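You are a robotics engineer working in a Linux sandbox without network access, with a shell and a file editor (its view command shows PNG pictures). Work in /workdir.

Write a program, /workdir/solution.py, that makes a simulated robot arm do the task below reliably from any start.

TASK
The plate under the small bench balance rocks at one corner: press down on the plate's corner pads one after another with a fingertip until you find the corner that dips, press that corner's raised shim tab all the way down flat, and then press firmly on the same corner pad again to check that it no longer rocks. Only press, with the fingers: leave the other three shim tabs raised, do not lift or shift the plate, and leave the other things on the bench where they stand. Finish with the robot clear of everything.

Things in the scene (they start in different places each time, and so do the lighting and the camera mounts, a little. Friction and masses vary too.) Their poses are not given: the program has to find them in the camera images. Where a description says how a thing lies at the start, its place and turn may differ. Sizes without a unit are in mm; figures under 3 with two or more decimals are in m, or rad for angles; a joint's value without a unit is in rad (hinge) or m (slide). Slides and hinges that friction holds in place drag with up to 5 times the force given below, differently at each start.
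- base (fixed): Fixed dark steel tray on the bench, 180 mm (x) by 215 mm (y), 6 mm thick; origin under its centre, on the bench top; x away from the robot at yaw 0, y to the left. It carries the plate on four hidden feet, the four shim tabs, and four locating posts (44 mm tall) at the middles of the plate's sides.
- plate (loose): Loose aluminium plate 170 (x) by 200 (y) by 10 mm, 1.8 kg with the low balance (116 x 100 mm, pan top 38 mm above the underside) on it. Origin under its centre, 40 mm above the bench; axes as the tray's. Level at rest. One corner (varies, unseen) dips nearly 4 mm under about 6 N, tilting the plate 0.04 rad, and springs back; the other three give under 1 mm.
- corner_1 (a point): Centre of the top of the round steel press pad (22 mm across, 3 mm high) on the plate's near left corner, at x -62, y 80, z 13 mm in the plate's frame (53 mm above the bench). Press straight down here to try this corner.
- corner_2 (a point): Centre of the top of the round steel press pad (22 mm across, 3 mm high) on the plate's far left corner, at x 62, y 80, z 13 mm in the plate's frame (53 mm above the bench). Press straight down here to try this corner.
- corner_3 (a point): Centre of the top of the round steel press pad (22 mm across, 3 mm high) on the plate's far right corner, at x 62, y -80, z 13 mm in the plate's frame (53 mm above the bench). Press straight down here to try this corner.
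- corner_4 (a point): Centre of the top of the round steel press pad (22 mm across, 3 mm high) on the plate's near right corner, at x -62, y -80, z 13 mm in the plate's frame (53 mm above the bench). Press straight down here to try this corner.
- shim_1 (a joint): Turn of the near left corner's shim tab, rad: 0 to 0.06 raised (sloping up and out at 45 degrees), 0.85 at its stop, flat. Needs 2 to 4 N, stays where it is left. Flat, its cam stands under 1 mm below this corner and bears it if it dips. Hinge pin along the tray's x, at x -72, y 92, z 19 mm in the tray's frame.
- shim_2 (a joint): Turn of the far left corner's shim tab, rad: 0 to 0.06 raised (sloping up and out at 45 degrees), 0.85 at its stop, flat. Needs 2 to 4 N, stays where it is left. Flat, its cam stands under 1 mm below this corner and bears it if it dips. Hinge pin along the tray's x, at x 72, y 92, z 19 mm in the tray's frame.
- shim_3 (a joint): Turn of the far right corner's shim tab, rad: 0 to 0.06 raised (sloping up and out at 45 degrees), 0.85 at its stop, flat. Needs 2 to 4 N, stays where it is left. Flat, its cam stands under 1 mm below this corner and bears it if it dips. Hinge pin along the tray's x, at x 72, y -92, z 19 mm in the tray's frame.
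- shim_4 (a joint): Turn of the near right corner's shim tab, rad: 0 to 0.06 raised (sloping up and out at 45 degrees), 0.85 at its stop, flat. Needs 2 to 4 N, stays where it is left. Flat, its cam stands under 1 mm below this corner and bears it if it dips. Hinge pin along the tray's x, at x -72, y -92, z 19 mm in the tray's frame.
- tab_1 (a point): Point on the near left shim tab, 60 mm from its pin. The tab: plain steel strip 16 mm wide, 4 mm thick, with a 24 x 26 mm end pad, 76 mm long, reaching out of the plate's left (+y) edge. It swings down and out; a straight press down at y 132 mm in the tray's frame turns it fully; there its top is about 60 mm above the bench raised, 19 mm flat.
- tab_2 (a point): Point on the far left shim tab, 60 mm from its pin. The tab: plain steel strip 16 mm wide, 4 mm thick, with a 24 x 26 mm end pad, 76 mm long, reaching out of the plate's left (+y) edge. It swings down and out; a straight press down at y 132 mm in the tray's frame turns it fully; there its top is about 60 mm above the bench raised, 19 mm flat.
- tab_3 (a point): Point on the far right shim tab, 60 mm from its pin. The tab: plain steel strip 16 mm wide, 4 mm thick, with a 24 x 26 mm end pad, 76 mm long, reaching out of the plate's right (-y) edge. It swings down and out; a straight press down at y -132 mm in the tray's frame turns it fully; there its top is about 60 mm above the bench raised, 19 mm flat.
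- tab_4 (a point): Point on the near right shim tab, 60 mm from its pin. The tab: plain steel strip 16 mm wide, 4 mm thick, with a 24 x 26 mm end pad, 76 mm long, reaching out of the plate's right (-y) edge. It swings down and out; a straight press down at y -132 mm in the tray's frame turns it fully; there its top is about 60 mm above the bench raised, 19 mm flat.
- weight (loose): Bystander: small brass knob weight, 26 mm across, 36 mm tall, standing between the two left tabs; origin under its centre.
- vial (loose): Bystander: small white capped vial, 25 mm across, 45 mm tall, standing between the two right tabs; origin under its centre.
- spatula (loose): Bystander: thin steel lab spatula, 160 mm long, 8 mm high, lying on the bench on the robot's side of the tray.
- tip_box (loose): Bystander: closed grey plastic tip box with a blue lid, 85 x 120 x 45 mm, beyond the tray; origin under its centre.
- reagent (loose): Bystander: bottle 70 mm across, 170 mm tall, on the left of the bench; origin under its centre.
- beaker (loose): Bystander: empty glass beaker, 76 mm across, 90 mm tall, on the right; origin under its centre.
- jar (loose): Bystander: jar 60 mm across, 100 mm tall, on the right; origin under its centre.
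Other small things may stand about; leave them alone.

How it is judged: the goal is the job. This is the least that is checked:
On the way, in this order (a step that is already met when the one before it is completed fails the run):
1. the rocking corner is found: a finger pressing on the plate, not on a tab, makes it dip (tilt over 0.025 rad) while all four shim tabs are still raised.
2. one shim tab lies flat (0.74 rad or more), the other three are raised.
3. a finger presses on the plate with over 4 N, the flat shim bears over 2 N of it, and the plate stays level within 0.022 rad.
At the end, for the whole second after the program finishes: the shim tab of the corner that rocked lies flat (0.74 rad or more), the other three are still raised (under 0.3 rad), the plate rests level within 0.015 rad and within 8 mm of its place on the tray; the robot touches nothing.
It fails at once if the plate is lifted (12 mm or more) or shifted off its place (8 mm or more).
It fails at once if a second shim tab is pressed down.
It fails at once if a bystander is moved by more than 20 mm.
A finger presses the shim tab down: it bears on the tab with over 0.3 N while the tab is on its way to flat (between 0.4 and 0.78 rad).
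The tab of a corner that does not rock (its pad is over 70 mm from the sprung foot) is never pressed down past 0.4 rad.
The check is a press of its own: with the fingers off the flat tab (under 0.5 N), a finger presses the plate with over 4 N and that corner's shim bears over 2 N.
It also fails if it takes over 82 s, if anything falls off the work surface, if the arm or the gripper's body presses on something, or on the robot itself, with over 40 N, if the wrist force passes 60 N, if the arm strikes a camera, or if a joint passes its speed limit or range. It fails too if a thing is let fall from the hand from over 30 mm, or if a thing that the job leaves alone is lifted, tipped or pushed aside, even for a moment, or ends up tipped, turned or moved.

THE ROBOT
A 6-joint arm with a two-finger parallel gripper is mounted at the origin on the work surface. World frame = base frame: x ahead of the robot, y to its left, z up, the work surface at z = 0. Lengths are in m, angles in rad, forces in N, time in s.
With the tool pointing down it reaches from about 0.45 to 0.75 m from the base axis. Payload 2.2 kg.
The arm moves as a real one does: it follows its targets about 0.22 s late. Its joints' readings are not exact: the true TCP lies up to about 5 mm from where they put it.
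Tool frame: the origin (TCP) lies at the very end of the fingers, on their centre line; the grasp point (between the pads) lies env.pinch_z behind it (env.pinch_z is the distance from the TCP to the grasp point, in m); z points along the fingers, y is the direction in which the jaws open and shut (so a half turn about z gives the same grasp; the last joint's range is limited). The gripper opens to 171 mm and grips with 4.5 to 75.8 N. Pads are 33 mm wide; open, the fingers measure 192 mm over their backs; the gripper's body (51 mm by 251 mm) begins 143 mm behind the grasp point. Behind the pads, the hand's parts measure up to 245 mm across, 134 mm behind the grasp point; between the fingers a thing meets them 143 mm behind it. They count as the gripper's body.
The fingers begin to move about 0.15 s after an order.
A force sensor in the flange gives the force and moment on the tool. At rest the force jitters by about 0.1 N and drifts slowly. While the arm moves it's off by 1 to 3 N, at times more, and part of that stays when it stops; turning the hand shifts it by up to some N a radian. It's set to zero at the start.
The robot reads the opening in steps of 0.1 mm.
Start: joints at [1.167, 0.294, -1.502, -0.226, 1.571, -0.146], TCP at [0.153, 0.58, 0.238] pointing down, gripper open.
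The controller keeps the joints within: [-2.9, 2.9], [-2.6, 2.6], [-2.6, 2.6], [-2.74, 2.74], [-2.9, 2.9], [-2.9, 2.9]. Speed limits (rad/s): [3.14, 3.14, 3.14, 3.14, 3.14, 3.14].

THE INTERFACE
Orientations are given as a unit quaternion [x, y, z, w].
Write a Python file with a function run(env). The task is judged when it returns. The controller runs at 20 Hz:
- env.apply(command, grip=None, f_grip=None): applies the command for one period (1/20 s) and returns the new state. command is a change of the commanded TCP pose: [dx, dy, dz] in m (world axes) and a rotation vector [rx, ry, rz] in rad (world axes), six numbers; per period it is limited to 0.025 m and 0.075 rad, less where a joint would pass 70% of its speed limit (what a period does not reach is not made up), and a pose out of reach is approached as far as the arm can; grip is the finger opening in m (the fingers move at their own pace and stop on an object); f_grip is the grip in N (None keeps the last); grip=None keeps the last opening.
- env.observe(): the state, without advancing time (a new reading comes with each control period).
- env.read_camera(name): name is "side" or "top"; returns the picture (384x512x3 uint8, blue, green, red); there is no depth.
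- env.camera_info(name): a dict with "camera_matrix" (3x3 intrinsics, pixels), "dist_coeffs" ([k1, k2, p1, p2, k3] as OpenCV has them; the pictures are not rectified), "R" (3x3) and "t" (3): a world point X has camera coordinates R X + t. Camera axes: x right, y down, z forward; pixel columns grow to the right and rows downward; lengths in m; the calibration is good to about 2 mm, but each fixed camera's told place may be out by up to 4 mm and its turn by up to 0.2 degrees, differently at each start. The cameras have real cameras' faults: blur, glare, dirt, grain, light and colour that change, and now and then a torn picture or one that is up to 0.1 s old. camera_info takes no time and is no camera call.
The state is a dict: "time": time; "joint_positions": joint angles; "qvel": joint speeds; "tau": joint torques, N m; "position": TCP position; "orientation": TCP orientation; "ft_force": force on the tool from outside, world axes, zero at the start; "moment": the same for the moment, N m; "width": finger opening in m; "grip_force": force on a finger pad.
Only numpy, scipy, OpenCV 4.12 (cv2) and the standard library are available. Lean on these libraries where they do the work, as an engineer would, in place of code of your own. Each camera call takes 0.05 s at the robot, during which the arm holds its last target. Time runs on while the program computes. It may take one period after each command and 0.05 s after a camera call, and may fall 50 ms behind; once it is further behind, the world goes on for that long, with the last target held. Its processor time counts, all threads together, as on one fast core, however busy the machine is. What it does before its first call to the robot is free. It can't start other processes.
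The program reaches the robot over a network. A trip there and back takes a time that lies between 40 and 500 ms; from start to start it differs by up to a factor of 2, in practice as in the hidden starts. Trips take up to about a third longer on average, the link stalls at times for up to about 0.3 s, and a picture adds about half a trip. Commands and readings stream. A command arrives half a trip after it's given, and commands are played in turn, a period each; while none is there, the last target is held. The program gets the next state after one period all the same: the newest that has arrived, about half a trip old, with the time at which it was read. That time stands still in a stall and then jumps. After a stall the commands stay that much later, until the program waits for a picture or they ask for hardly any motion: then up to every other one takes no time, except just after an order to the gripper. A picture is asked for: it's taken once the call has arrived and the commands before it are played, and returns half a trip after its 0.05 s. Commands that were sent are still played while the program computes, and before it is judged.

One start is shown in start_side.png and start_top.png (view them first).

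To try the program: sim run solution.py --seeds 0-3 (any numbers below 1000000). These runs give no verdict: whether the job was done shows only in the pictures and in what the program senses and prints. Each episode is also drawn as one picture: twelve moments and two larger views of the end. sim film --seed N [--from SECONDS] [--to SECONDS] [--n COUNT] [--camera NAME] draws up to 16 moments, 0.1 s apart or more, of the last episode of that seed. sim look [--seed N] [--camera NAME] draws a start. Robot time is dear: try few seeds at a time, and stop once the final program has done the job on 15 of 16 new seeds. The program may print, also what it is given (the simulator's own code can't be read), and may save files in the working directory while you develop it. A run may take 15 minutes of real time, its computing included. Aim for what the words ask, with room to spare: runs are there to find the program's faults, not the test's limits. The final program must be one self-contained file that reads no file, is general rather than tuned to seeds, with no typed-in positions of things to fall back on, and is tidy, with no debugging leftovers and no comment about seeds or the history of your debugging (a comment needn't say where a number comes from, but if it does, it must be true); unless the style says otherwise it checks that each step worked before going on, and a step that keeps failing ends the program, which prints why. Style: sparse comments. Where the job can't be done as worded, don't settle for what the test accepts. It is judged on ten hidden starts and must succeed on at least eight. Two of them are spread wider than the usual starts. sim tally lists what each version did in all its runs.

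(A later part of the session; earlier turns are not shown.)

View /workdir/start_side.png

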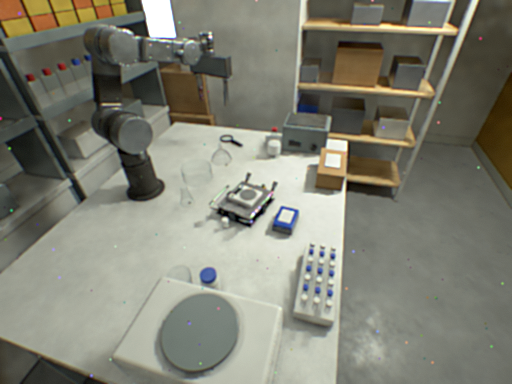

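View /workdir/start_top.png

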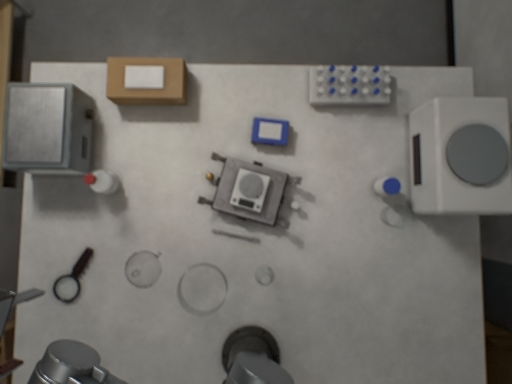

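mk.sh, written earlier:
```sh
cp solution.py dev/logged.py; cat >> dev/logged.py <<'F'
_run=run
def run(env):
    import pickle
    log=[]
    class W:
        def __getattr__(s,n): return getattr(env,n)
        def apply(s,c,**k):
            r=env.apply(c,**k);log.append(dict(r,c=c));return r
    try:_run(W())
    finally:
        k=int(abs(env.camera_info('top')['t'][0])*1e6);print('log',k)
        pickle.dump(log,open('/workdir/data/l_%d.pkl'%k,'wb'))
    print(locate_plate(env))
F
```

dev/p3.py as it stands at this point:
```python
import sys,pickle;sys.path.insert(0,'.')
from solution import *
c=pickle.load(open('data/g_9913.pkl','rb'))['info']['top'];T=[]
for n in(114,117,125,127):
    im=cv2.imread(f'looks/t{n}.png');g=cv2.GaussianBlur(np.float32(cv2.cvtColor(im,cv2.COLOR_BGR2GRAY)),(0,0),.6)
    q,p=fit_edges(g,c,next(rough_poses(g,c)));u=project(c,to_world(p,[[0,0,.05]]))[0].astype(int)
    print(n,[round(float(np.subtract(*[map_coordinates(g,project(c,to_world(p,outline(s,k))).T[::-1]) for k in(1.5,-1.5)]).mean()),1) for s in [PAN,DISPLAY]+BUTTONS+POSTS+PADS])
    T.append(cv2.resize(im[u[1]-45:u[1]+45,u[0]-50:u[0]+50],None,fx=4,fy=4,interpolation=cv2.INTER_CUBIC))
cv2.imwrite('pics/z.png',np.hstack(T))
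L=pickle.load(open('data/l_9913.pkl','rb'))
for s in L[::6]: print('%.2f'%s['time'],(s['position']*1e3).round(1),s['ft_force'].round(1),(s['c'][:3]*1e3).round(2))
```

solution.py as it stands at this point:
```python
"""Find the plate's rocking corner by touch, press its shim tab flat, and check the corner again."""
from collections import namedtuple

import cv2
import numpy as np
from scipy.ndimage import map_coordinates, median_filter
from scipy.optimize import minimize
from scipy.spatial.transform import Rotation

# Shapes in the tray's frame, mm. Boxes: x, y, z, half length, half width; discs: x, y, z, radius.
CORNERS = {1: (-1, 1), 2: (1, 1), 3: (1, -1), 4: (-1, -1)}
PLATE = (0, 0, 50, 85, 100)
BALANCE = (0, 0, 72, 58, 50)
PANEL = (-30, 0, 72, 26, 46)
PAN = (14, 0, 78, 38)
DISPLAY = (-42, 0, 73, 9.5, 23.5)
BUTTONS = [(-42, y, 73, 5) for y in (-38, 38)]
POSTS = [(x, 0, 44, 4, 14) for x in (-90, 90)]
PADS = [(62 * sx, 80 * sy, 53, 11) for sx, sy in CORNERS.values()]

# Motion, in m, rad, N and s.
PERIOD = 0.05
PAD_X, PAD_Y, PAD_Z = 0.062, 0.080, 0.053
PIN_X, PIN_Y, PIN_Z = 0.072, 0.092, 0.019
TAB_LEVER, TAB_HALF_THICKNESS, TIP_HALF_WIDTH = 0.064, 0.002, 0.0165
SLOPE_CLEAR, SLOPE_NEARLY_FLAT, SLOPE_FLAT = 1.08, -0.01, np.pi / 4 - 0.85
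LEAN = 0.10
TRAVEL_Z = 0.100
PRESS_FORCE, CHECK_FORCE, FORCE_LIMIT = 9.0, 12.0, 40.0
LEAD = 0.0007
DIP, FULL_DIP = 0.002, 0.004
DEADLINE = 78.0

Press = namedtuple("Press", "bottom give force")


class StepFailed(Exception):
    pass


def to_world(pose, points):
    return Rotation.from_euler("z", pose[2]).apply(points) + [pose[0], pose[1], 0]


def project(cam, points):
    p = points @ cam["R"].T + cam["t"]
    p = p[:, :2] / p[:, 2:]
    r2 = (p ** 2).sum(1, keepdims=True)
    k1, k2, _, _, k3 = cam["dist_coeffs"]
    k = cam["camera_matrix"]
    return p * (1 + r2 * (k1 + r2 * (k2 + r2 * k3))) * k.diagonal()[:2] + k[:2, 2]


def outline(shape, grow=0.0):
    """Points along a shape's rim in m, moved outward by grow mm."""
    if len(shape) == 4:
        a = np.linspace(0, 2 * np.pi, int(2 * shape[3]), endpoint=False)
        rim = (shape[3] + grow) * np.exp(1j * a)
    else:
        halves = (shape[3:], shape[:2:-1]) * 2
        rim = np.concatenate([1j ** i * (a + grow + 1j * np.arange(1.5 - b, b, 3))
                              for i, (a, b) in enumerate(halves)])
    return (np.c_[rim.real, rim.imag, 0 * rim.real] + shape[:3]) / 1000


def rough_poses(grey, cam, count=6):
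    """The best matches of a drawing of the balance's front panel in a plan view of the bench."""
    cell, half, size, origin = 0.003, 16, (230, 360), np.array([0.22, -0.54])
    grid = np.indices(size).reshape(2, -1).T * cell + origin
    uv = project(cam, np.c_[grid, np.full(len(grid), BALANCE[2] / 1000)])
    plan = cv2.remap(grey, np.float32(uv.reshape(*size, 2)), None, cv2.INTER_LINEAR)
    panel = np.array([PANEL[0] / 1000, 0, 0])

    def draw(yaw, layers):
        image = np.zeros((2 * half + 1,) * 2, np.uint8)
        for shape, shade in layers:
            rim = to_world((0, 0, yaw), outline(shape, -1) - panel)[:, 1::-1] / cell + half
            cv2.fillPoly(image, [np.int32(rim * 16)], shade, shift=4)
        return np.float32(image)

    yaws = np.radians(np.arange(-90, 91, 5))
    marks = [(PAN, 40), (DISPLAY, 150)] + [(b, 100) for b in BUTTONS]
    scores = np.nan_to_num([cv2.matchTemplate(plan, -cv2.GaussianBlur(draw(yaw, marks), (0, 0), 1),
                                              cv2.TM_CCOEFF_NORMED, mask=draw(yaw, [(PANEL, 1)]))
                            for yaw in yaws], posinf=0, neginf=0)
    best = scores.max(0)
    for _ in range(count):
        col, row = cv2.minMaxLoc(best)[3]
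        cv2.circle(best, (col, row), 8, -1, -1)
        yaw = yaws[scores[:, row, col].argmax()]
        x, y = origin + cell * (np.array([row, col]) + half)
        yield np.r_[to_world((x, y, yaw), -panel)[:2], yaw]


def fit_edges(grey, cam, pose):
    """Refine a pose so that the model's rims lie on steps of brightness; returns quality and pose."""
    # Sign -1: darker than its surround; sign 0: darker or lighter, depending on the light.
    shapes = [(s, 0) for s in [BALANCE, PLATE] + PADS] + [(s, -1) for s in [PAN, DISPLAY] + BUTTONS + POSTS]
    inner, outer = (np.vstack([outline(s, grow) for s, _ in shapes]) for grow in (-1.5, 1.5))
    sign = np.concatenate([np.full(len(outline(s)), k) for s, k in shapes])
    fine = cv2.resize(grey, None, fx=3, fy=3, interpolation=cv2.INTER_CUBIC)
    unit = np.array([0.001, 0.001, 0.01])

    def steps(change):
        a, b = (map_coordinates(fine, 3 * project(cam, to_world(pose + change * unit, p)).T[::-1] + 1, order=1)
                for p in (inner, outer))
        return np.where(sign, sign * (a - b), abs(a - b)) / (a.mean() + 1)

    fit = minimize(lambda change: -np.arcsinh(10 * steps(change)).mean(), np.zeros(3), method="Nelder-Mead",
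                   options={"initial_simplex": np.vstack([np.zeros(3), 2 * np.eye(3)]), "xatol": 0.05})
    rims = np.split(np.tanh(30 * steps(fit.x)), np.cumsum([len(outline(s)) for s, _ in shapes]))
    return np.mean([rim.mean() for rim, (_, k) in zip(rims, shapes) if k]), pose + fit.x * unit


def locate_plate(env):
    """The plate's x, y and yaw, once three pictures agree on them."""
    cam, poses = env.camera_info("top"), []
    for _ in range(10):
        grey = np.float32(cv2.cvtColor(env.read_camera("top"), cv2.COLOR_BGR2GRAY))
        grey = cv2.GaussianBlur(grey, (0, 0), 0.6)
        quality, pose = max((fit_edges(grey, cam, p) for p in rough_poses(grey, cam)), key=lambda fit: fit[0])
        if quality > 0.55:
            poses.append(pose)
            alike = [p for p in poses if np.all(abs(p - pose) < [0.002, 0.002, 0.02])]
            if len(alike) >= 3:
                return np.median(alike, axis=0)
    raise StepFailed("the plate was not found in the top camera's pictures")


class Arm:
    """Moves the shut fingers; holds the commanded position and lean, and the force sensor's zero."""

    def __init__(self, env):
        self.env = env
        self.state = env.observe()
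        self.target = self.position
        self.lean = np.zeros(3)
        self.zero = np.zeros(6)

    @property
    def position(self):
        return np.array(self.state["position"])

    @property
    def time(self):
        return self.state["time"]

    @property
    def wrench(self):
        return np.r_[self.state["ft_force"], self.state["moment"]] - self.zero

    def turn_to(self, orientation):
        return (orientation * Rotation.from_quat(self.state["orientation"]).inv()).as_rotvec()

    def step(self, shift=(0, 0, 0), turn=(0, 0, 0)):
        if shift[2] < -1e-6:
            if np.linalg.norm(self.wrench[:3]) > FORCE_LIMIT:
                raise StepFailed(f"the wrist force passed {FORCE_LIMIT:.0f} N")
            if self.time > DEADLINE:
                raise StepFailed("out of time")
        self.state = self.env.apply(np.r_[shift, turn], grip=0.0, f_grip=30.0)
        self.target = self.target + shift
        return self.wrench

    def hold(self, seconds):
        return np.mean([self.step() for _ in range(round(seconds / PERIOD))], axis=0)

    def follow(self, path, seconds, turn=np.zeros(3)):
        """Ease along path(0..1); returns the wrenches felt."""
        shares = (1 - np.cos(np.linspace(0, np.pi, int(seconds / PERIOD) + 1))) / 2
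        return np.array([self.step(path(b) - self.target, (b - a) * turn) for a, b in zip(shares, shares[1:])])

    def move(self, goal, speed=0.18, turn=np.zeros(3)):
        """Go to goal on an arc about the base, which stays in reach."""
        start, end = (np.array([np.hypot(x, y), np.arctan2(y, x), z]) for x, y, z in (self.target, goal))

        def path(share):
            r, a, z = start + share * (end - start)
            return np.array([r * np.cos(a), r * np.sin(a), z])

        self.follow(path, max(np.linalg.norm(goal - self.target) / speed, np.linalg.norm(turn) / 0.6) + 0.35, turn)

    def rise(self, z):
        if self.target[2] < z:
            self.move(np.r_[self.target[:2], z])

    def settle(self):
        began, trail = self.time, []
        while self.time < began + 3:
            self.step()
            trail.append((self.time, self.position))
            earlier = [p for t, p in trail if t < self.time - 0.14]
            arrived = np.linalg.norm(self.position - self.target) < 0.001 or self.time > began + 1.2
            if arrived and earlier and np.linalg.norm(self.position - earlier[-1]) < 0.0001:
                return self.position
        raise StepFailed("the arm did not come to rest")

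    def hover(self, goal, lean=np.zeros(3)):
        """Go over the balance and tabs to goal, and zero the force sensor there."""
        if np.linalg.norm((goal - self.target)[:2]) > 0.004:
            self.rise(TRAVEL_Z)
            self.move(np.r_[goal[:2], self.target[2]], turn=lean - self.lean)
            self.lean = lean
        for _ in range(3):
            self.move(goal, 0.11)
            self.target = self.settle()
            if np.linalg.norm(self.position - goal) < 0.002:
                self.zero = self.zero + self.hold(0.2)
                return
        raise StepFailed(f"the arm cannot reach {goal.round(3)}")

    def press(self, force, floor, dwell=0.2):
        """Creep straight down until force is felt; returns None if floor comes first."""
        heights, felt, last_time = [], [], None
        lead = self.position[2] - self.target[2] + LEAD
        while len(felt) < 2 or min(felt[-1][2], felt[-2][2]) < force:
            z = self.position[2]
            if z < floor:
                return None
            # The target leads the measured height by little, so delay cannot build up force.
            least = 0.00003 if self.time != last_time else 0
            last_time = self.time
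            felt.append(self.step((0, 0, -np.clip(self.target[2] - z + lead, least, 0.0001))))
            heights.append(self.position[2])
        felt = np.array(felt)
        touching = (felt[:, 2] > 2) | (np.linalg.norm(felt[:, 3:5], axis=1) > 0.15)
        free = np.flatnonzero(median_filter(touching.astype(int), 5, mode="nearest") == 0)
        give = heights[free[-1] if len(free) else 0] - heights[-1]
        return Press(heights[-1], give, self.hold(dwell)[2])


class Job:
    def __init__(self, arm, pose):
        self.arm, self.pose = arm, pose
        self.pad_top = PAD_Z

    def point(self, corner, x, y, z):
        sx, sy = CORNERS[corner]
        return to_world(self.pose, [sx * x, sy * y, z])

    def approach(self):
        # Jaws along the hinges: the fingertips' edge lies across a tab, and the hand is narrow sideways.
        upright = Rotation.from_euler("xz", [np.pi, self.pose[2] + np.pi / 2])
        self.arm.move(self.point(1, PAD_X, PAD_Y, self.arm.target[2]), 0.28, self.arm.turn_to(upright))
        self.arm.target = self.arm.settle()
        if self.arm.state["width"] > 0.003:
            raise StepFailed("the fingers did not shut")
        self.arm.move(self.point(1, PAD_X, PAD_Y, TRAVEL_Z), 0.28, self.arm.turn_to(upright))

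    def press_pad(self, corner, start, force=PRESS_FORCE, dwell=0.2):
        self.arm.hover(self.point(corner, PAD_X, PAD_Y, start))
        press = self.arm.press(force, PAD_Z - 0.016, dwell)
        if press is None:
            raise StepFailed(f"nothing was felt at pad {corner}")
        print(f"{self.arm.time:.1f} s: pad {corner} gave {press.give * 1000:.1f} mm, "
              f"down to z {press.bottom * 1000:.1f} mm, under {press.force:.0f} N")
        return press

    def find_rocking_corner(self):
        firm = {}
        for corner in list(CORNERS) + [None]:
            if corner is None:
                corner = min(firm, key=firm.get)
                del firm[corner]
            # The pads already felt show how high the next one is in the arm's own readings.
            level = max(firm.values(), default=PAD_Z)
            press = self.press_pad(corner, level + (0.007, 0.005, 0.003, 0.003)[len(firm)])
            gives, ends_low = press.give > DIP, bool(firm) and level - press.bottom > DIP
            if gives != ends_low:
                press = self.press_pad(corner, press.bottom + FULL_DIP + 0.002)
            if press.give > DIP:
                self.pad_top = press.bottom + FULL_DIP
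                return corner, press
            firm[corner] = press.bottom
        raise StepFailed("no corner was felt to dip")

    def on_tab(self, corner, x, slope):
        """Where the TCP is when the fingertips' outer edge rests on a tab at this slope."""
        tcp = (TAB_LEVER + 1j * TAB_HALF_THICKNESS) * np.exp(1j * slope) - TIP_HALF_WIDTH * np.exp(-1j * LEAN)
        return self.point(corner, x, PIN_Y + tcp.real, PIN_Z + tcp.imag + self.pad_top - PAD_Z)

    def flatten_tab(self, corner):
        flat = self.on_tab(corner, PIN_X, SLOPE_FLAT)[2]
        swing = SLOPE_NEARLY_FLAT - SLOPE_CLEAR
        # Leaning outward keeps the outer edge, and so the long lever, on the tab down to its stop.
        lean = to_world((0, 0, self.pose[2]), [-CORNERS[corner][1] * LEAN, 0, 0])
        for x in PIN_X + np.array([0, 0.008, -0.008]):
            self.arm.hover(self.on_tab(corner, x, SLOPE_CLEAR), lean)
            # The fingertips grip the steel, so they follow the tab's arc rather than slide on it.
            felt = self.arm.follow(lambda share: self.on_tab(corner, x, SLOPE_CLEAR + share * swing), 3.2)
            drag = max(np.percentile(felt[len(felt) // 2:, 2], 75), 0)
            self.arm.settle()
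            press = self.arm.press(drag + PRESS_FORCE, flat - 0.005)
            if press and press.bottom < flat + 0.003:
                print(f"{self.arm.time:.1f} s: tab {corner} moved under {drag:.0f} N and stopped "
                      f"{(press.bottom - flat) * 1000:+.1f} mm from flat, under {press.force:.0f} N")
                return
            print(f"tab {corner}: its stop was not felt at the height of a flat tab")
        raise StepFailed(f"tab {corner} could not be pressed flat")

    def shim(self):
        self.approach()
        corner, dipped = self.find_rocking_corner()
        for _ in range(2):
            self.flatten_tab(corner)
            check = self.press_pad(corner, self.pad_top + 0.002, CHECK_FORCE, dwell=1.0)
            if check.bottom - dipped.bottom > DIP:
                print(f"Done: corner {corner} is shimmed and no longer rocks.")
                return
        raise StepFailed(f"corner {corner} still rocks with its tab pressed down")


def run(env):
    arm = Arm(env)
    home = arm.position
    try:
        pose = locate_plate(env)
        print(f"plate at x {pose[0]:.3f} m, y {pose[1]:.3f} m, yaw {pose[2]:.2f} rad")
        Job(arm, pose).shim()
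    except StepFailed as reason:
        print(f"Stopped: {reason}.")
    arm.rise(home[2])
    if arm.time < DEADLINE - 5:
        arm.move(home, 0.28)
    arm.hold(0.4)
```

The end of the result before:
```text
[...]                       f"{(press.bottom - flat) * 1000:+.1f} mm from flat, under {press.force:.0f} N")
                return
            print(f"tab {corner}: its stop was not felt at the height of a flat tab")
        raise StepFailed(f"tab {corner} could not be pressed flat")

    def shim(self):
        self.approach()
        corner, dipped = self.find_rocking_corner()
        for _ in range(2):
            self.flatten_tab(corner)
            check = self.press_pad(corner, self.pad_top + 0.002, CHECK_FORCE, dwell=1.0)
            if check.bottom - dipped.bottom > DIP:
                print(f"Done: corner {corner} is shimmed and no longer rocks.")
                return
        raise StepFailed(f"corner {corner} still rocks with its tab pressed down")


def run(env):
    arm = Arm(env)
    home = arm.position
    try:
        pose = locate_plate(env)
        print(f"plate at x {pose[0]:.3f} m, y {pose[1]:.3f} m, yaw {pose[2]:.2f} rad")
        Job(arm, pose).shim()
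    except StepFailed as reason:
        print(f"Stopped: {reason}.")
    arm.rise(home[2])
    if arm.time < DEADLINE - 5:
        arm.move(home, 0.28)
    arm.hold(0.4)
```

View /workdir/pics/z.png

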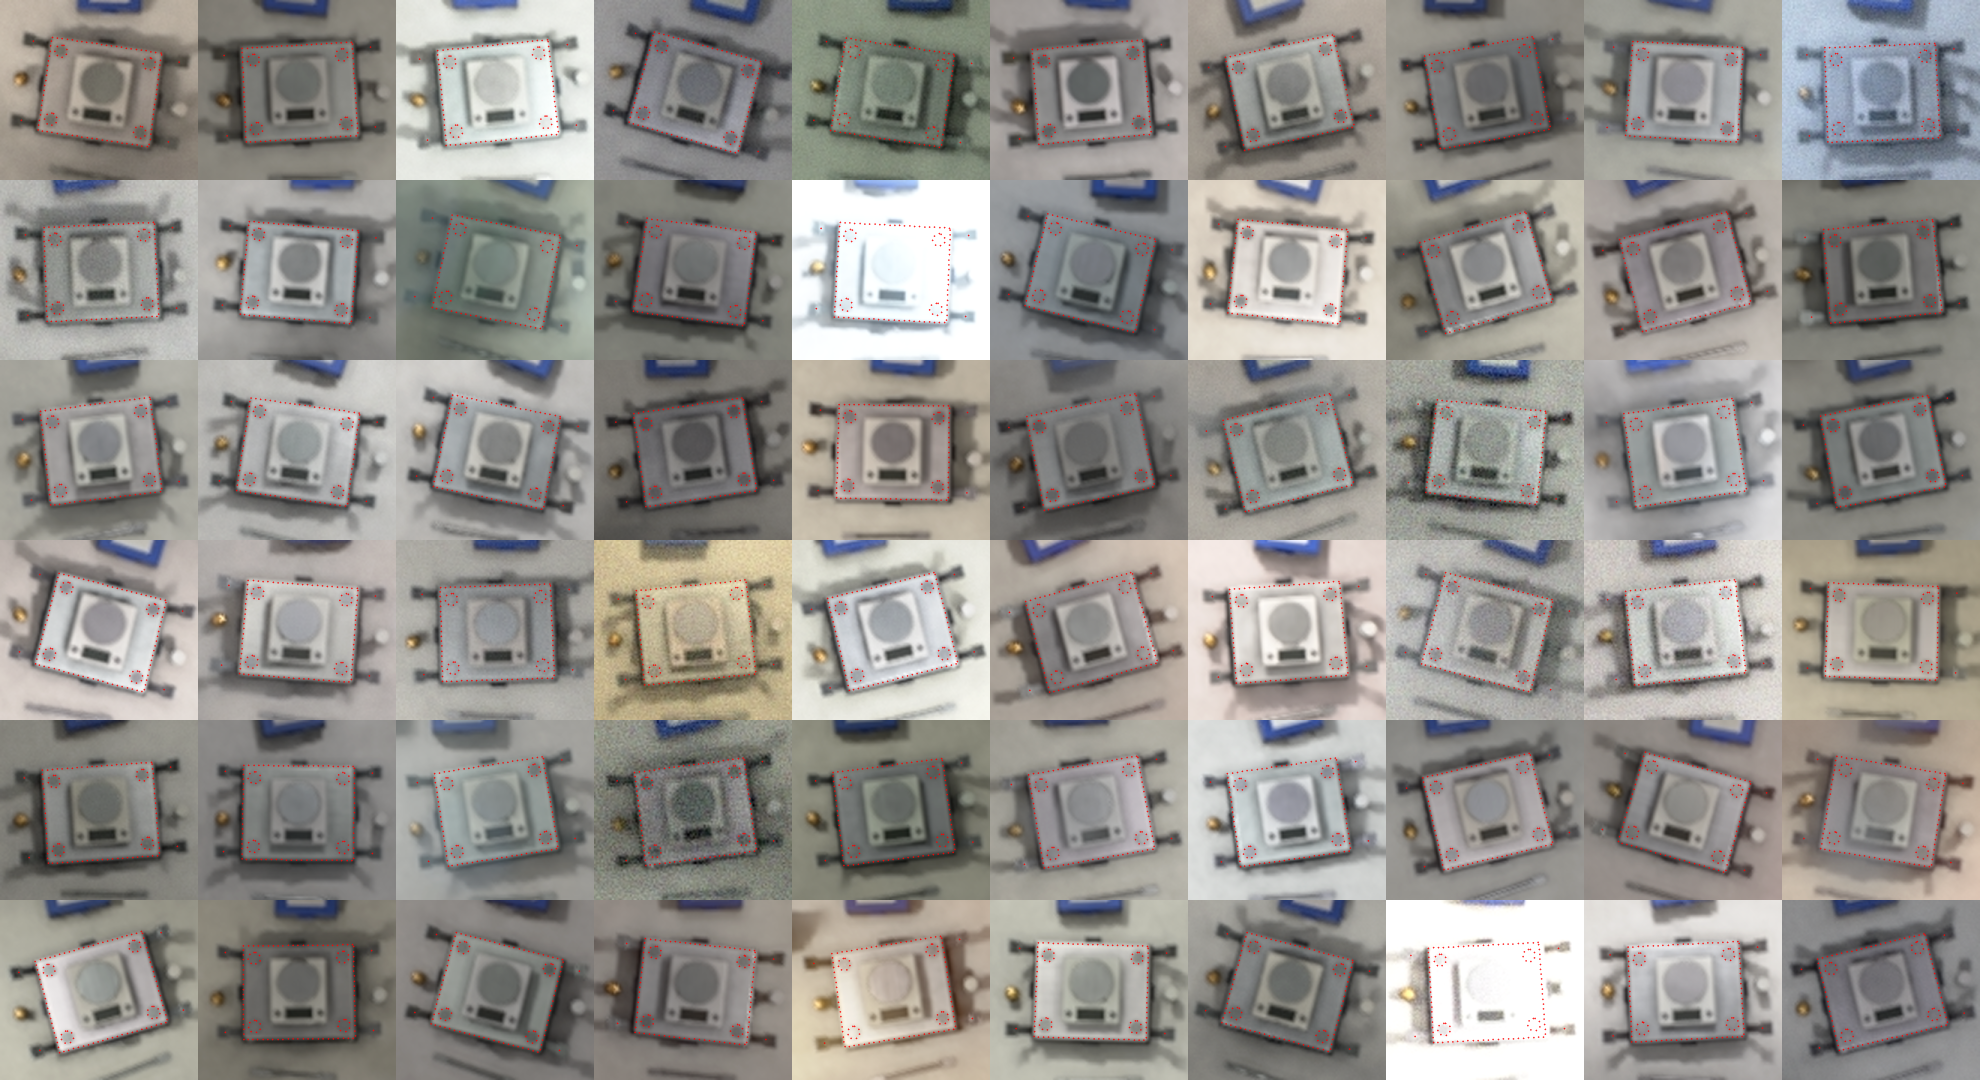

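```bash
cd /workdir; python3 - <<'E'
s=open('solution.py').read()
def rep(a,b):
    global s
    assert s.count(a)==1,a
    s=s.replace(a,b)
rep("LEAN = 0.10\n","LEAN = 0.10\nNEAR_REACH, HAND_LENGTH = 0.415, 0.35\n")
rep("        # Leaning outward keeps","""        # Close to the base, a slight pitch keeps the elbow within its range.
        radius = np.hypot(*end[:2])
        pitch = np.clip((NEAR_REACH - radius) / HAND_LENGTH, 0, LEAN)
        # Leaning outward keeps""")
rep("""        flat = self.on_tab(corner, PIN_X, SLOPE_FLAT)[2]
        swing = SLOPE_NEARLY_FLAT - SLOPE_CLEAR
""","""        end = self.on_tab(corner, PIN_X, SLOPE_FLAT)
        flat, swing = end[2], SLOPE_NEARLY_FLAT - SLOPE_CLEAR
""")
rep("* LEAN, 0, 0])","* LEAN, pitch, 0])")
rep("Jaws along the hinges: the fingertips' edge lies across a tab, and the hand is narrow sideways.","With the jaws along the hinges, the hand stays clear of tall things beside the tray.")
rep("    def find_rocking_corner(self):\n",'    def find_rocking_corner(self):\n        """Try the pads in turn, twice where in doubt; if none dips, try the lowest again."""\n')
open('solution.py','w').write(s)
E
sh dev/mk.sh; sed -i 's/= 0.415, 0.35/= 0.6, 0.35/' dev/logged.py; sim run dev/logged.py --seeds 1; python3 -c "
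import pickle;L=pickle.load(open('data/l_9913.pkl','rb'));s=min(L,key=lambda s:s['position'][2]);print(s['position'],s['joint_positions'])"
```

```text
seed 1: ran (48.26 s, 2.94 s of it while the program computed)
  peaks (forces smoothed over 0.04 s; joint_speed as a share of its limit): {'wrist_N': 25.78, 'joint_speed': 0.35}
  printed:
    plate at x 0.530 m, y 0.128 m, yaw 0.25 rad
    17.3 s: pad 1 gave 3.8 mm, down to z 46.6 mm, under 15 N
    23.6 s: pad 1 gave 3.8 mm, down to z 46.7 mm, under 13 N
    33.6 s: tab 1 moved under 5 N and stopped +0.7 mm from flat, under 16 N
    40.7 s: pad 1 gave 0.9 mm, down to z 49.5 mm, under 20 N
    Done: corner 1 is shimmed and no longer rocks.
    log 9913
    [0.52977621 0.12778798 0.25351198]
seed 1 drawn, picture: /workdir/pics/film_13_1.png
1 run
[0.42642359 0.24484053 0.0168658 ] [ 0.39832402  0.48510491 -2.08617962 -0.89011548  1.48511627 -1.42102305]
```

```bash
cd /workdir; md5sum solution.py; sim run solution.py --seeds 2000-2003
```

```text
5bda1d0f54c20c7e9020ea5471d18c82  solution.py
seed 2000: ran (43.23 s, 1.59 s of it while the program computed)
  peaks (forces smoothed over 0.04 s; joint_speed as a share of its limit): {'wrist_N': 24.45, 'joint_speed': 0.32}
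  printed:
    plate at x 0.519 m, y 0.038 m, yaw 0.00 rad
    16.3 s: pad 1 gave 3.9 mm, down to z 46.7 mm, under 15 N
    22.1 s: pad 1 gave 3.8 mm, down to z 46.7 mm, under 15 N
    30.9 s: tab 1 moved under 4 N and stopped +0.7 mm from flat, under 15 N
    37.7 s: pad 1 gave 0.9 mm, down to z 49.6 mm, under 18 N
    Done: corner 1 is shimmed and no longer rocks.
seed 2001: ran (60.08 s, 1.61 s of it while the program computed)
  peaks (forces smoothed over 0.04 s; joint_speed as a share of its limit): {'wrist_N': 23.8, 'joint_speed': 0.35}
  printed:
    plate at x 0.541 m, y -0.181 m, yaw 0.26 rad
    16.5 s: pad 1 gave 0.1 mm, down to z 50.4 mm, under 16 N
    24.5 s: pad 2 gave 0.2 mm, down to z 50.0 mm, under 11 N
    35.9 s: pad 3 gave 3.8 mm, down to z 46.1 mm, under 10 N
    45.4 s: tab 3 moved under 3 N and stopped +0.5 mm from flat, under 13 N
    53.2 s: pad 3 gave 0.9 mm, down to z 49.0 mm, under 14 N
    Done: corner 3 is shimmed and no longer rocks.
seed 2002: ran (56.65 s, 1.62 s of it while the program computed)
  peaks (forces smoothed over 0.04 s; joint_speed as a share of its limit): {'wrist_N': 26.75, 'joint_speed': 0.28}
  printed:
    plate at x 0.547 m, y 0.113 m, yaw -0.20 rad
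    14.1 s: pad 1 gave 0.1 mm, down to z 50.2 mm, under 13 N
    21.3 s: pad 2 gave 0.1 mm, down to z 49.8 mm, under 11 N
    27.8 s: pad 3 gave 0.1 mm, down to z 50.0 mm, under 11 N
    35.4 s: pad 4 gave 3.9 mm, down to z 46.6 mm, under 14 N
    44.3 s: tab 4 moved under 7 N and stopped +1.0 mm from flat, under 18 N
    50.9 s: pad 4 gave 0.9 mm, down to z 49.6 mm, under 20 N
    Done: corner 4 is shimmed and no longer rocks.
seed 2003: ran (62.52 s, 1.59 s of it while the program computed)
  peaks (forces smoothed over 0.04 s; joint_speed as a share of its limit): {'wrist_N': 23.51, 'joint_speed': 0.35}
  printed:
    plate at x 0.541 m, y 0.039 m, yaw 0.28 rad
    15.3 s: pad 1 gave 0.2 mm, down to z 50.4 mm, under 16 N
    22.9 s: pad 2 gave 0.1 mm, down to z 50.0 mm, under 11 N
    29.6 s: pad 3 gave 0.1 mm, down to z 49.9 mm, under 11 N
    37.9 s: pad 4 gave 3.7 mm, down to z 46.7 mm, under 13 N
    49.2 s: tab 4 moved under 6 N and stopped +0.4 mm from flat, under 17 N
    56.4 s: pad 4 gave 0.9 mm, down to z 49.5 mm, under 18 N
    Done: corner 4 is shimmed and no longer rocks.
seed 2000 drawn, picture: /workdir/pics/film_17_2000.png
seed 2001 drawn, picture: /workdir/pics/film_17_2001.png
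seed 2002 drawn, picture: /workdir/pics/film_17_2002.png
seed 2003 drawn, picture: /workdir/pics/film_17_2003.png
4 run
```

```bash
cd /workdir; md5sum solution.py; sim run solution.py --seeds 2004-2009
```

View /workdir/pics/film_17_2001.png

```text
5bda1d0f54c20c7e9020ea5471d18c82  solution.py
seed 2004: ran (43.98 s, 1.52 s of it while the program computed)
  peaks (forces smoothed over 0.04 s; joint_speed as a share of its limit): {'wrist_N': 23.76, 'joint_speed': 0.3}
  printed:
    plate at x 0.603 m, y 0.012 m, yaw 0.10 rad
    16.6 s: pad 1 gave 3.8 mm, down to z 46.5 mm, under 14 N
    22.3 s: pad 1 gave 3.8 mm, down to z 46.5 mm, under 14 N
    31.6 s: tab 1 moved under 8 N and stopped +0.6 mm from flat, under 18 N
    38.2 s: pad 1 gave 1.0 mm, down to z 49.4 mm, under 16 N
    Done: corner 1 is shimmed and no longer rocks.
seed 2005: ran (42.97 s, 1.57 s of it while the program computed)
  peaks (forces smoothed over 0.04 s; joint_speed as a share of its limit): {'wrist_N': 26.44, 'joint_speed': 0.34}
  printed:
    plate at x 0.538 m, y -0.071 m, yaw 0.23 rad
    16.3 s: pad 1 gave 3.8 mm, down to z 46.7 mm, under 14 N
    21.8 s: pad 1 gave 3.8 mm, down to z 46.7 mm, under 15 N
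    30.5 s: tab 1 moved under 3 N and stopped +0.9 mm from flat, under 15 N
    37.1 s: pad 1 gave 0.9 mm, down to z 49.7 mm, under 21 N
    Done: corner 1 is shimmed and no longer rocks.
seed 2006: ran (43.59 s, 1.62 s of it while the program computed)
  peaks (forces smoothed over 0.04 s; joint_speed as a share of its limit): {'wrist_N': 21.65, 'joint_speed': 0.28}
  printed:
    plate at x 0.556 m, y 0.094 m, yaw -0.08 rad
    16.4 s: pad 1 gave 3.9 mm, down to z 46.4 mm, under 15 N
    22.3 s: pad 1 gave 3.9 mm, down to z 46.5 mm, under 14 N
    31.5 s: tab 1 moved under 2 N and stopped +0.5 mm from flat, under 13 N
    38.2 s: pad 1 gave 0.9 mm, down to z 49.4 mm, under 16 N
    Done: corner 1 is shimmed and no longer rocks.
seed 2007: ran (46.0 s, 1.57 s of it while the program computed)
  peaks (forces smoothed over 0.04 s; joint_speed as a share of its limit): {'wrist_N': 21.69, 'joint_speed': 0.29}
  printed:
    plate at x 0.632 m, y 0.040 m, yaw 0.09 rad
    17.6 s: pad 1 gave 3.9 mm, down to z 46.3 mm, under 13 N
    23.8 s: pad 1 gave 3.9 mm, down to z 46.3 mm, under 13 N
    33.3 s: tab 1 moved under 6 N and stopped +0.6 mm from flat, under 16 N
    40.2 s: pad 1 gave 0.9 mm, down to z 49.3 mm, under 16 N
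    Done: corner 1 is shimmed and no longer rocks.
seed 2008: ran (46.66 s, 1.59 s of it while the program computed)
  peaks (forces smoothed over 0.04 s; joint_speed as a share of its limit): {'wrist_N': 21.7, 'joint_speed': 0.3}
  printed:
    plate at x 0.524 m, y 0.023 m, yaw -0.28 rad
    17.9 s: pad 1 gave 3.9 mm, down to z 46.6 mm, under 13 N
    24.3 s: pad 1 gave 3.8 mm, down to z 46.6 mm, under 13 N
    34.1 s: tab 1 moved under 5 N and stopped +0.5 mm from flat, under 15 N
    41.1 s: pad 1 gave 0.9 mm, down to z 49.5 mm, under 16 N
    Done: corner 1 is shimmed and no longer rocks.
seed 2009: ran (55.78 s, 1.49 s of it while the program computed)
  peaks (forces smoothed over 0.04 s; joint_speed as a share of its limit): {'wrist_N': 19.46, 'joint_speed': 0.26}
  printed:
    plate at x 0.572 m, y 0.083 m, yaw -0.04 rad
    15.1 s: pad 1 gave 0.1 mm, down to z 50.1 mm, under 13 N
    22.8 s: pad 2 gave 0.1 mm, down to z 49.8 mm, under 10 N
    32.5 s: pad 3 gave 3.7 mm, down to z 46.3 mm, under 10 N
    41.8 s: tab 3 moved under 6 N and stopped +0.7 mm from flat, under 16 N
    49.6 s: pad 3 gave 0.9 mm, down to z 49.1 mm, under 12 N
    Done: corner 3 is shimmed and no longer rocks.
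seed 2004 drawn, picture: /workdir/pics/film_23_2004.png
seed 2005 drawn, picture: /workdir/pics/film_23_2005.png
seed 2006 drawn, picture: /workdir/pics/film_23_2006.png
seed 2007 drawn, picture: /workdir/pics/film_23_2007.png
seed 2008 drawn, picture: /workdir/pics/film_23_2008.png
seed 2009 drawn, picture: /workdir/pics/film_23_2009.png
6 run
```

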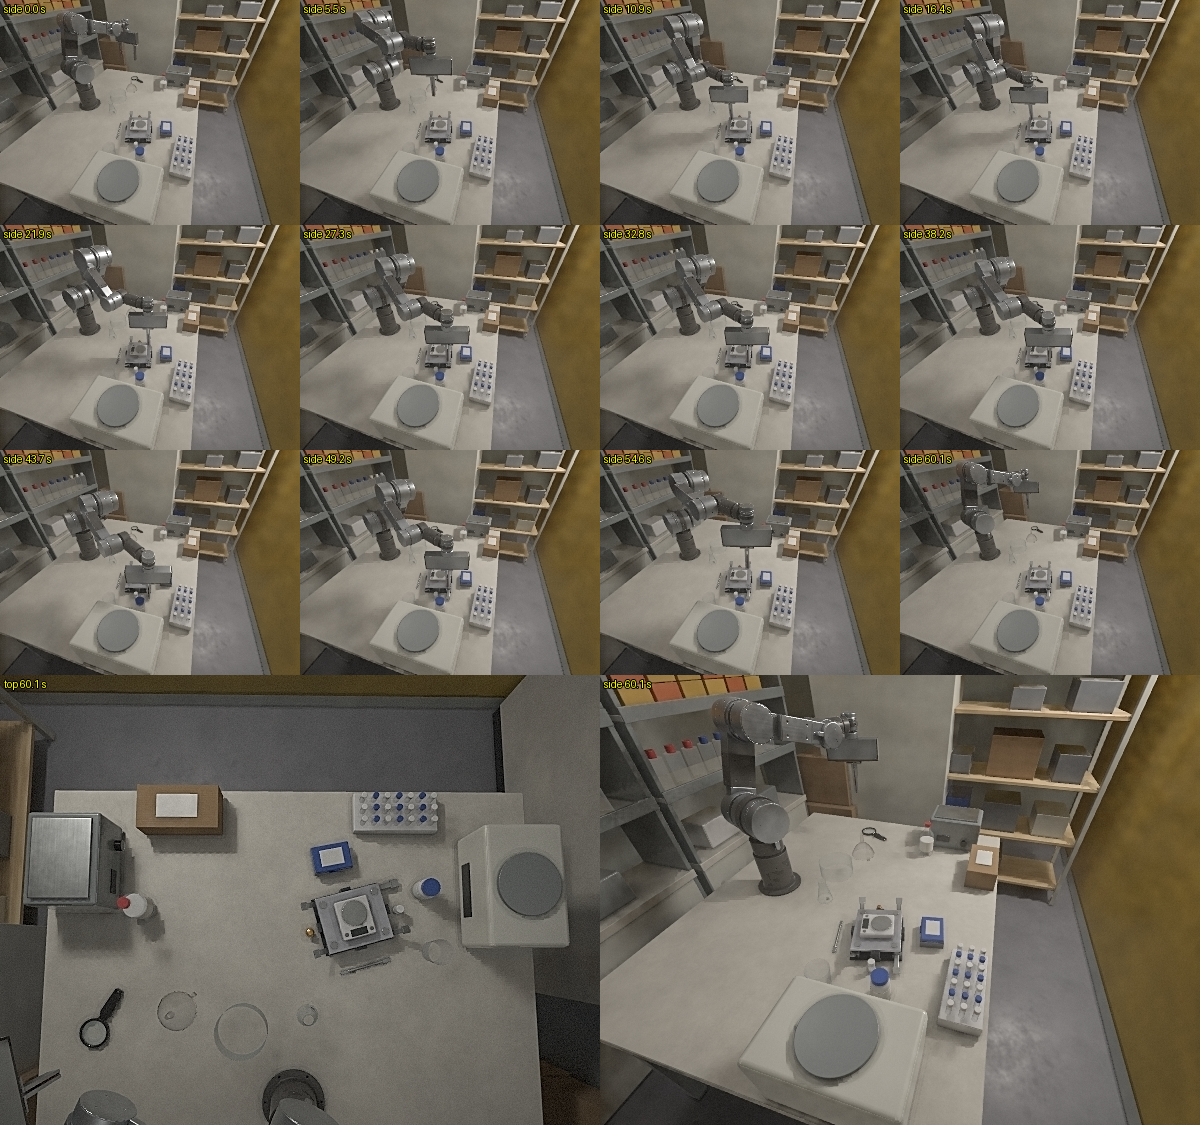

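```bash
cd /workdir; sim run solution.py --seeds 2010-2015; sim tally; md5sum solution.py; python3 - <<'E'
import cv2,glob,numpy as np
T=[]
for s in range(2000,2016):
    i=cv2.imread(glob.glob(f'pics/film_*_{s}.png')[0])
    o=cv2.resize(i[840:990,185:435],None,fx=2,fy=2,interpolation=cv2.INTER_CUBIC);o=cv2.convertScaleAbs(o,alpha=175/o.mean())
    cv2.putText(o,str(s),(5,22),0,.7,(0,0,255),2);T.append(o)
cv2.imwrite('pics/z.png',np.vstack([np.hstack(T[i:i+4]) for i in range(0,16,4)]))
E
```

View /workdir/pics/z.png

```text
seed 2010: ran (49.89 s, 1.58 s of it while the program computed)
  peaks (forces smoothed over 0.04 s; joint_speed as a share of its limit): {'wrist_N': 18.71, 'joint_speed': 0.26}
  printed:
    plate at x 0.603 m, y 0.015 m, yaw -0.15 rad
    15.1 s: pad 1 gave 0.2 mm, down to z 50.1 mm, under 12 N
    26.2 s: pad 2 gave 3.8 mm, down to z 46.1 mm, under 10 N
    35.8 s: tab 2 moved under 2 N and stopped +0.4 mm from flat, under 12 N
    43.8 s: pad 2 gave 0.9 mm, down to z 48.9 mm, under 14 N
    Done: corner 2 is shimmed and no longer rocks.
seed 2011: ran (54.99 s, 1.6 s of it while the program computed)
  peaks (forces smoothed over 0.04 s; joint_speed as a share of its limit): {'wrist_N': 22.54, 'joint_speed': 0.32}
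  printed:
    plate at x 0.521 m, y -0.141 m, yaw -0.15 rad
    14.8 s: pad 1 gave 0.2 mm, down to z 50.4 mm, under 16 N
    22.0 s: pad 2 gave 0.1 mm, down to z 50.0 mm, under 11 N
    31.8 s: pad 3 gave 3.8 mm, down to z 46.3 mm, under 10 N
    41.1 s: tab 3 moved under 3 N and stopped +0.3 mm from flat, under 13 N
    48.3 s: pad 3 gave 0.9 mm, down to z 49.1 mm, under 14 N
    Done: corner 3 is shimmed and no longer rocks.
seed 2012: ran (51.02 s, 1.66 s of it while the program computed)
  peaks (forces smoothed over 0.04 s; joint_speed as a share of its limit): {'wrist_N': 23.75, 'joint_speed': 0.27}
  printed:
    plate at x 0.594 m, y -0.002 m, yaw -0.12 rad
    14.9 s: pad 1 gave 0.2 mm, down to z 50.1 mm, under 13 N
    25.7 s: pad 2 gave 3.7 mm, down to z 46.1 mm, under 10 N
    37.1 s: tab 2 moved under 7 N and stopped +0.5 mm from flat, under 17 N
    44.9 s: pad 2 gave 0.9 mm, down to z 49.0 mm, under 14 N
    Done: corner 2 is shimmed and no longer rocks.
seed 2013: ran (43.48 s, 1.62 s of it while the program computed)
  peaks (forces smoothed over 0.04 s; joint_speed as a share of its limit): {'wrist_N': 22.77, 'joint_speed': 0.33}
  printed:
    plate at x 0.587 m, y 0.043 m, yaw 0.25 rad
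    16.5 s: pad 1 gave 3.8 mm, down to z 46.6 mm, under 13 N
    22.2 s: pad 1 gave 3.8 mm, down to z 46.6 mm, under 14 N
    31.1 s: tab 1 moved under 3 N and stopped +0.8 mm from flat, under 14 N
    37.9 s: pad 1 gave 0.9 mm, down to z 49.5 mm, under 18 N
    Done: corner 1 is shimmed and no longer rocks.
seed 2014: ran (51.4 s, 1.54 s of it while the program computed)
  peaks (forces smoothed over 0.04 s; joint_speed as a share of its limit): {'wrist_N': 18.85, 'joint_speed': 0.28}
  printed:
    plate at x 0.595 m, y 0.071 m, yaw 0.02 rad
    15.4 s: pad 1 gave 0.1 mm, down to z 50.1 mm, under 13 N
    27.2 s: pad 2 gave 3.7 mm, down to z 46.1 mm, under 10 N
    37.5 s: tab 2 moved under 5 N and stopped +0.5 mm from flat, under 15 N
    45.5 s: pad 2 gave 0.8 mm, down to z 49.0 mm, under 14 N
    Done: corner 2 is shimmed and no longer rocks.
seed 2015: ran (47.7 s, 1.53 s of it while the program computed)
  peaks (forces smoothed over 0.04 s; joint_speed as a share of its limit): {'wrist_N': 22.31, 'joint_speed': 0.35}
  printed:
    plate at x 0.556 m, y -0.007 m, yaw 0.26 rad
    14.9 s: pad 1 gave 0.2 mm, down to z 50.4 mm, under 16 N
    25.1 s: pad 2 gave 3.8 mm, down to z 46.3 mm, under 10 N
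    34.5 s: tab 2 moved under 5 N and stopped +0.7 mm from flat, under 15 N
    41.8 s: pad 2 gave 0.9 mm, down to z 49.2 mm, under 15 N
    Done: corner 2 is shimmed and no longer rocks.
seed 2010 drawn, picture: /workdir/pics/film_29_2010.png
seed 2011 drawn, picture: /workdir/pics/film_29_2011.png
seed 2012 drawn, picture: /workdir/pics/film_29_2012.png
seed 2013 drawn, picture: /workdir/pics/film_29_2013.png
seed 2014 drawn, picture: /workdir/pics/film_29_2014.png
seed 2015 drawn, picture: /workdir/pics/film_29_2015.png
6 run
version 1, dev/grab.py: 3 runs, on seeds 0-2; peak wrist force 0 N, highest fall 0 mm, largest shift of a thing to be left alone 0 mm
version 2, dev/e1.py: 1 runs, on seeds 0; peak wrist force 41 N, highest fall 0 mm, largest shift of a thing to be left alone 0 mm
version 3, dev/logged.py: 2 runs, on seeds 0-1; peak wrist force 25 N, highest fall 0 mm, largest shift of a thing to be left alone 0 mm
version 4, dev/logged.py: 3 runs, on seeds 1-3; peak wrist force 25 N, highest fall 0 mm, largest shift of a thing to be left alone 0 mm
version 5, dev/logged.py: 3 runs, on seeds 2,4-5; peak wrist force 24 N, highest fall 0 mm, largest shift of a thing to be left alone 0 mm
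version 6, dev/logged.py: 1 runs, on seeds 1; peak wrist force 26 N, highest fall 0 mm, largest shift of a thing to be left alone 0 mm
version 7, solution.py as it stands: 16 runs, on seeds 2000-2015; peak wrist force 27 N, highest fall 0 mm, largest shift of a thing to be left alone 0 mm
5bda1d0f54c20c7e9020ea5471d18c82  solution.py
```

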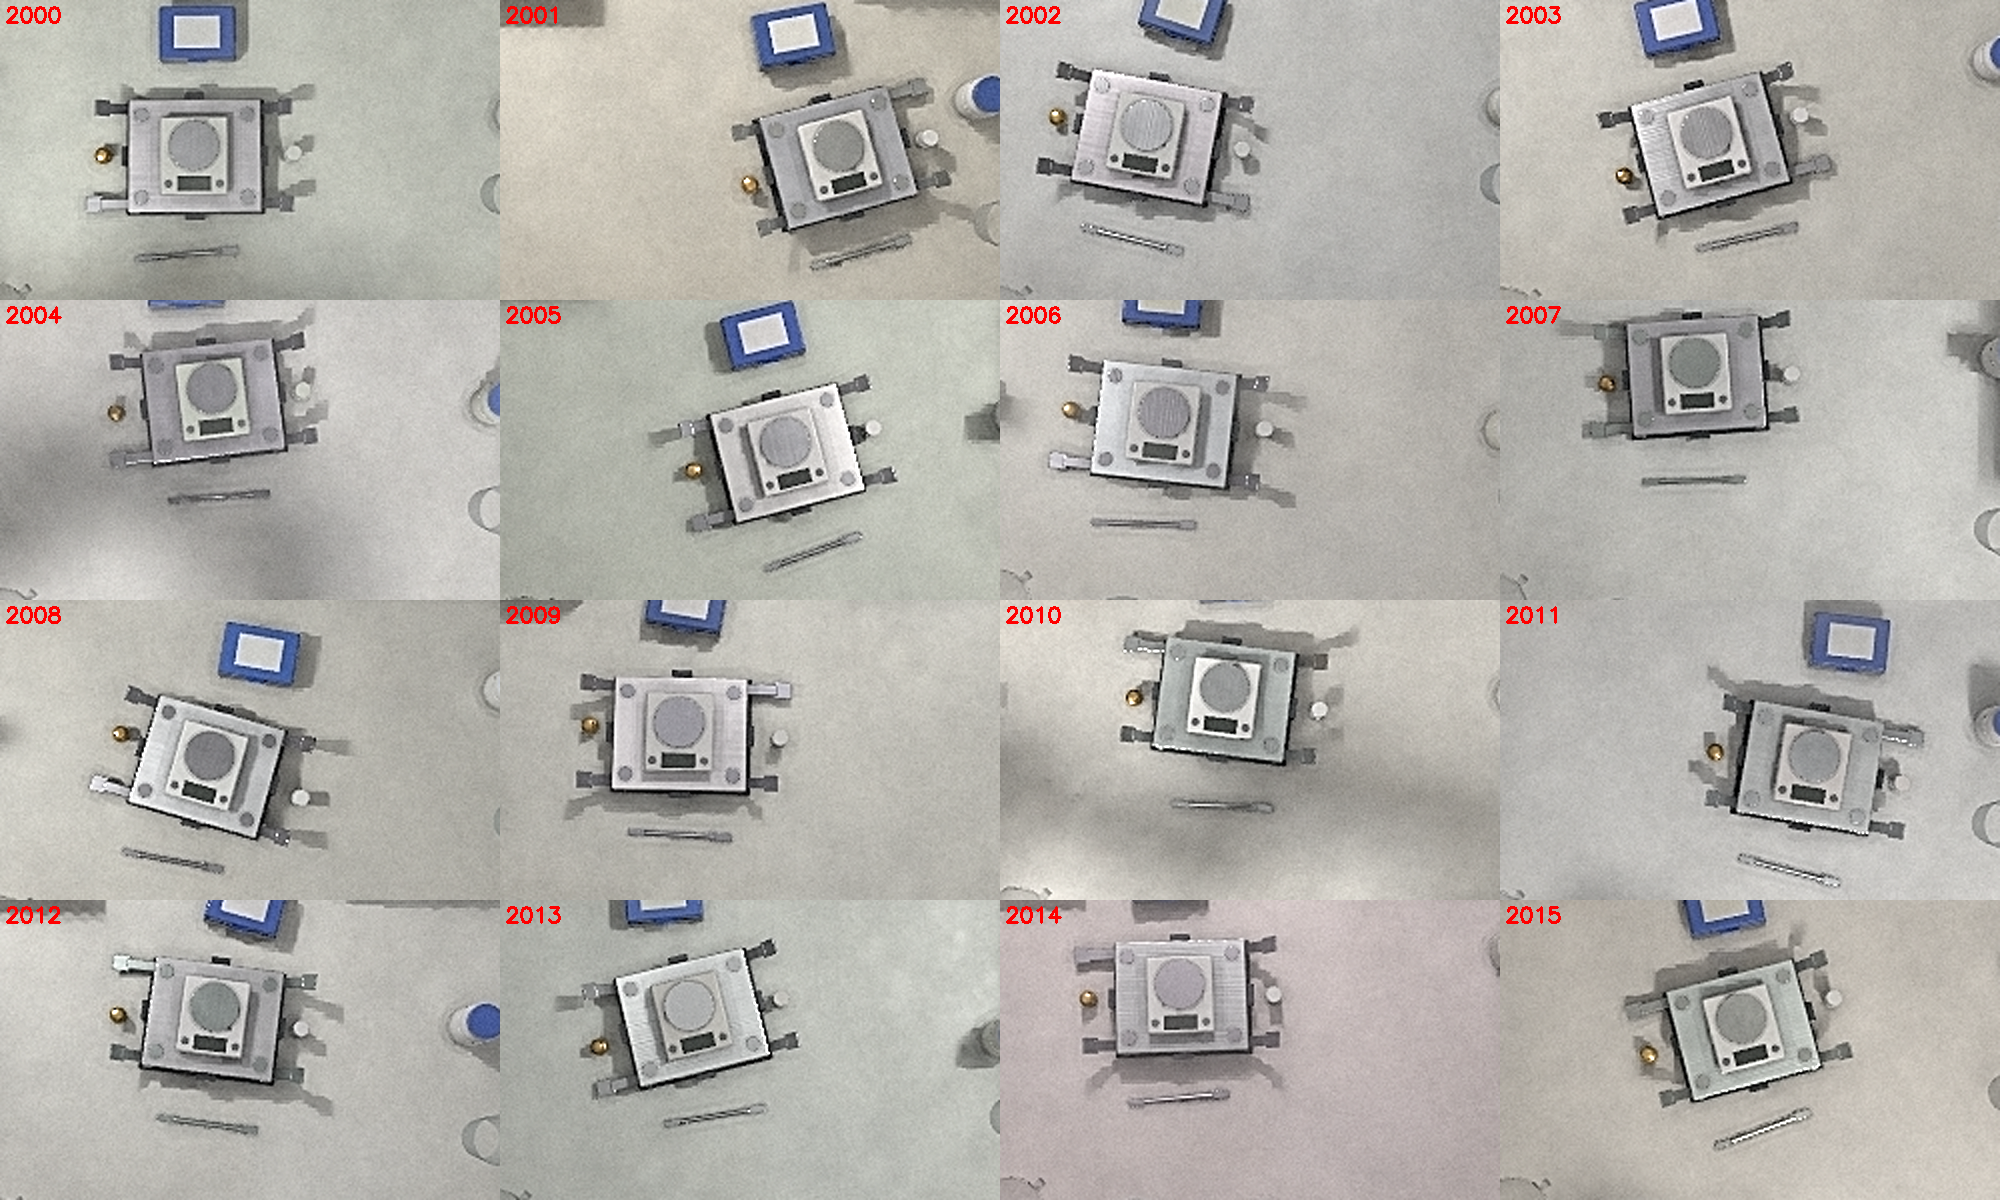

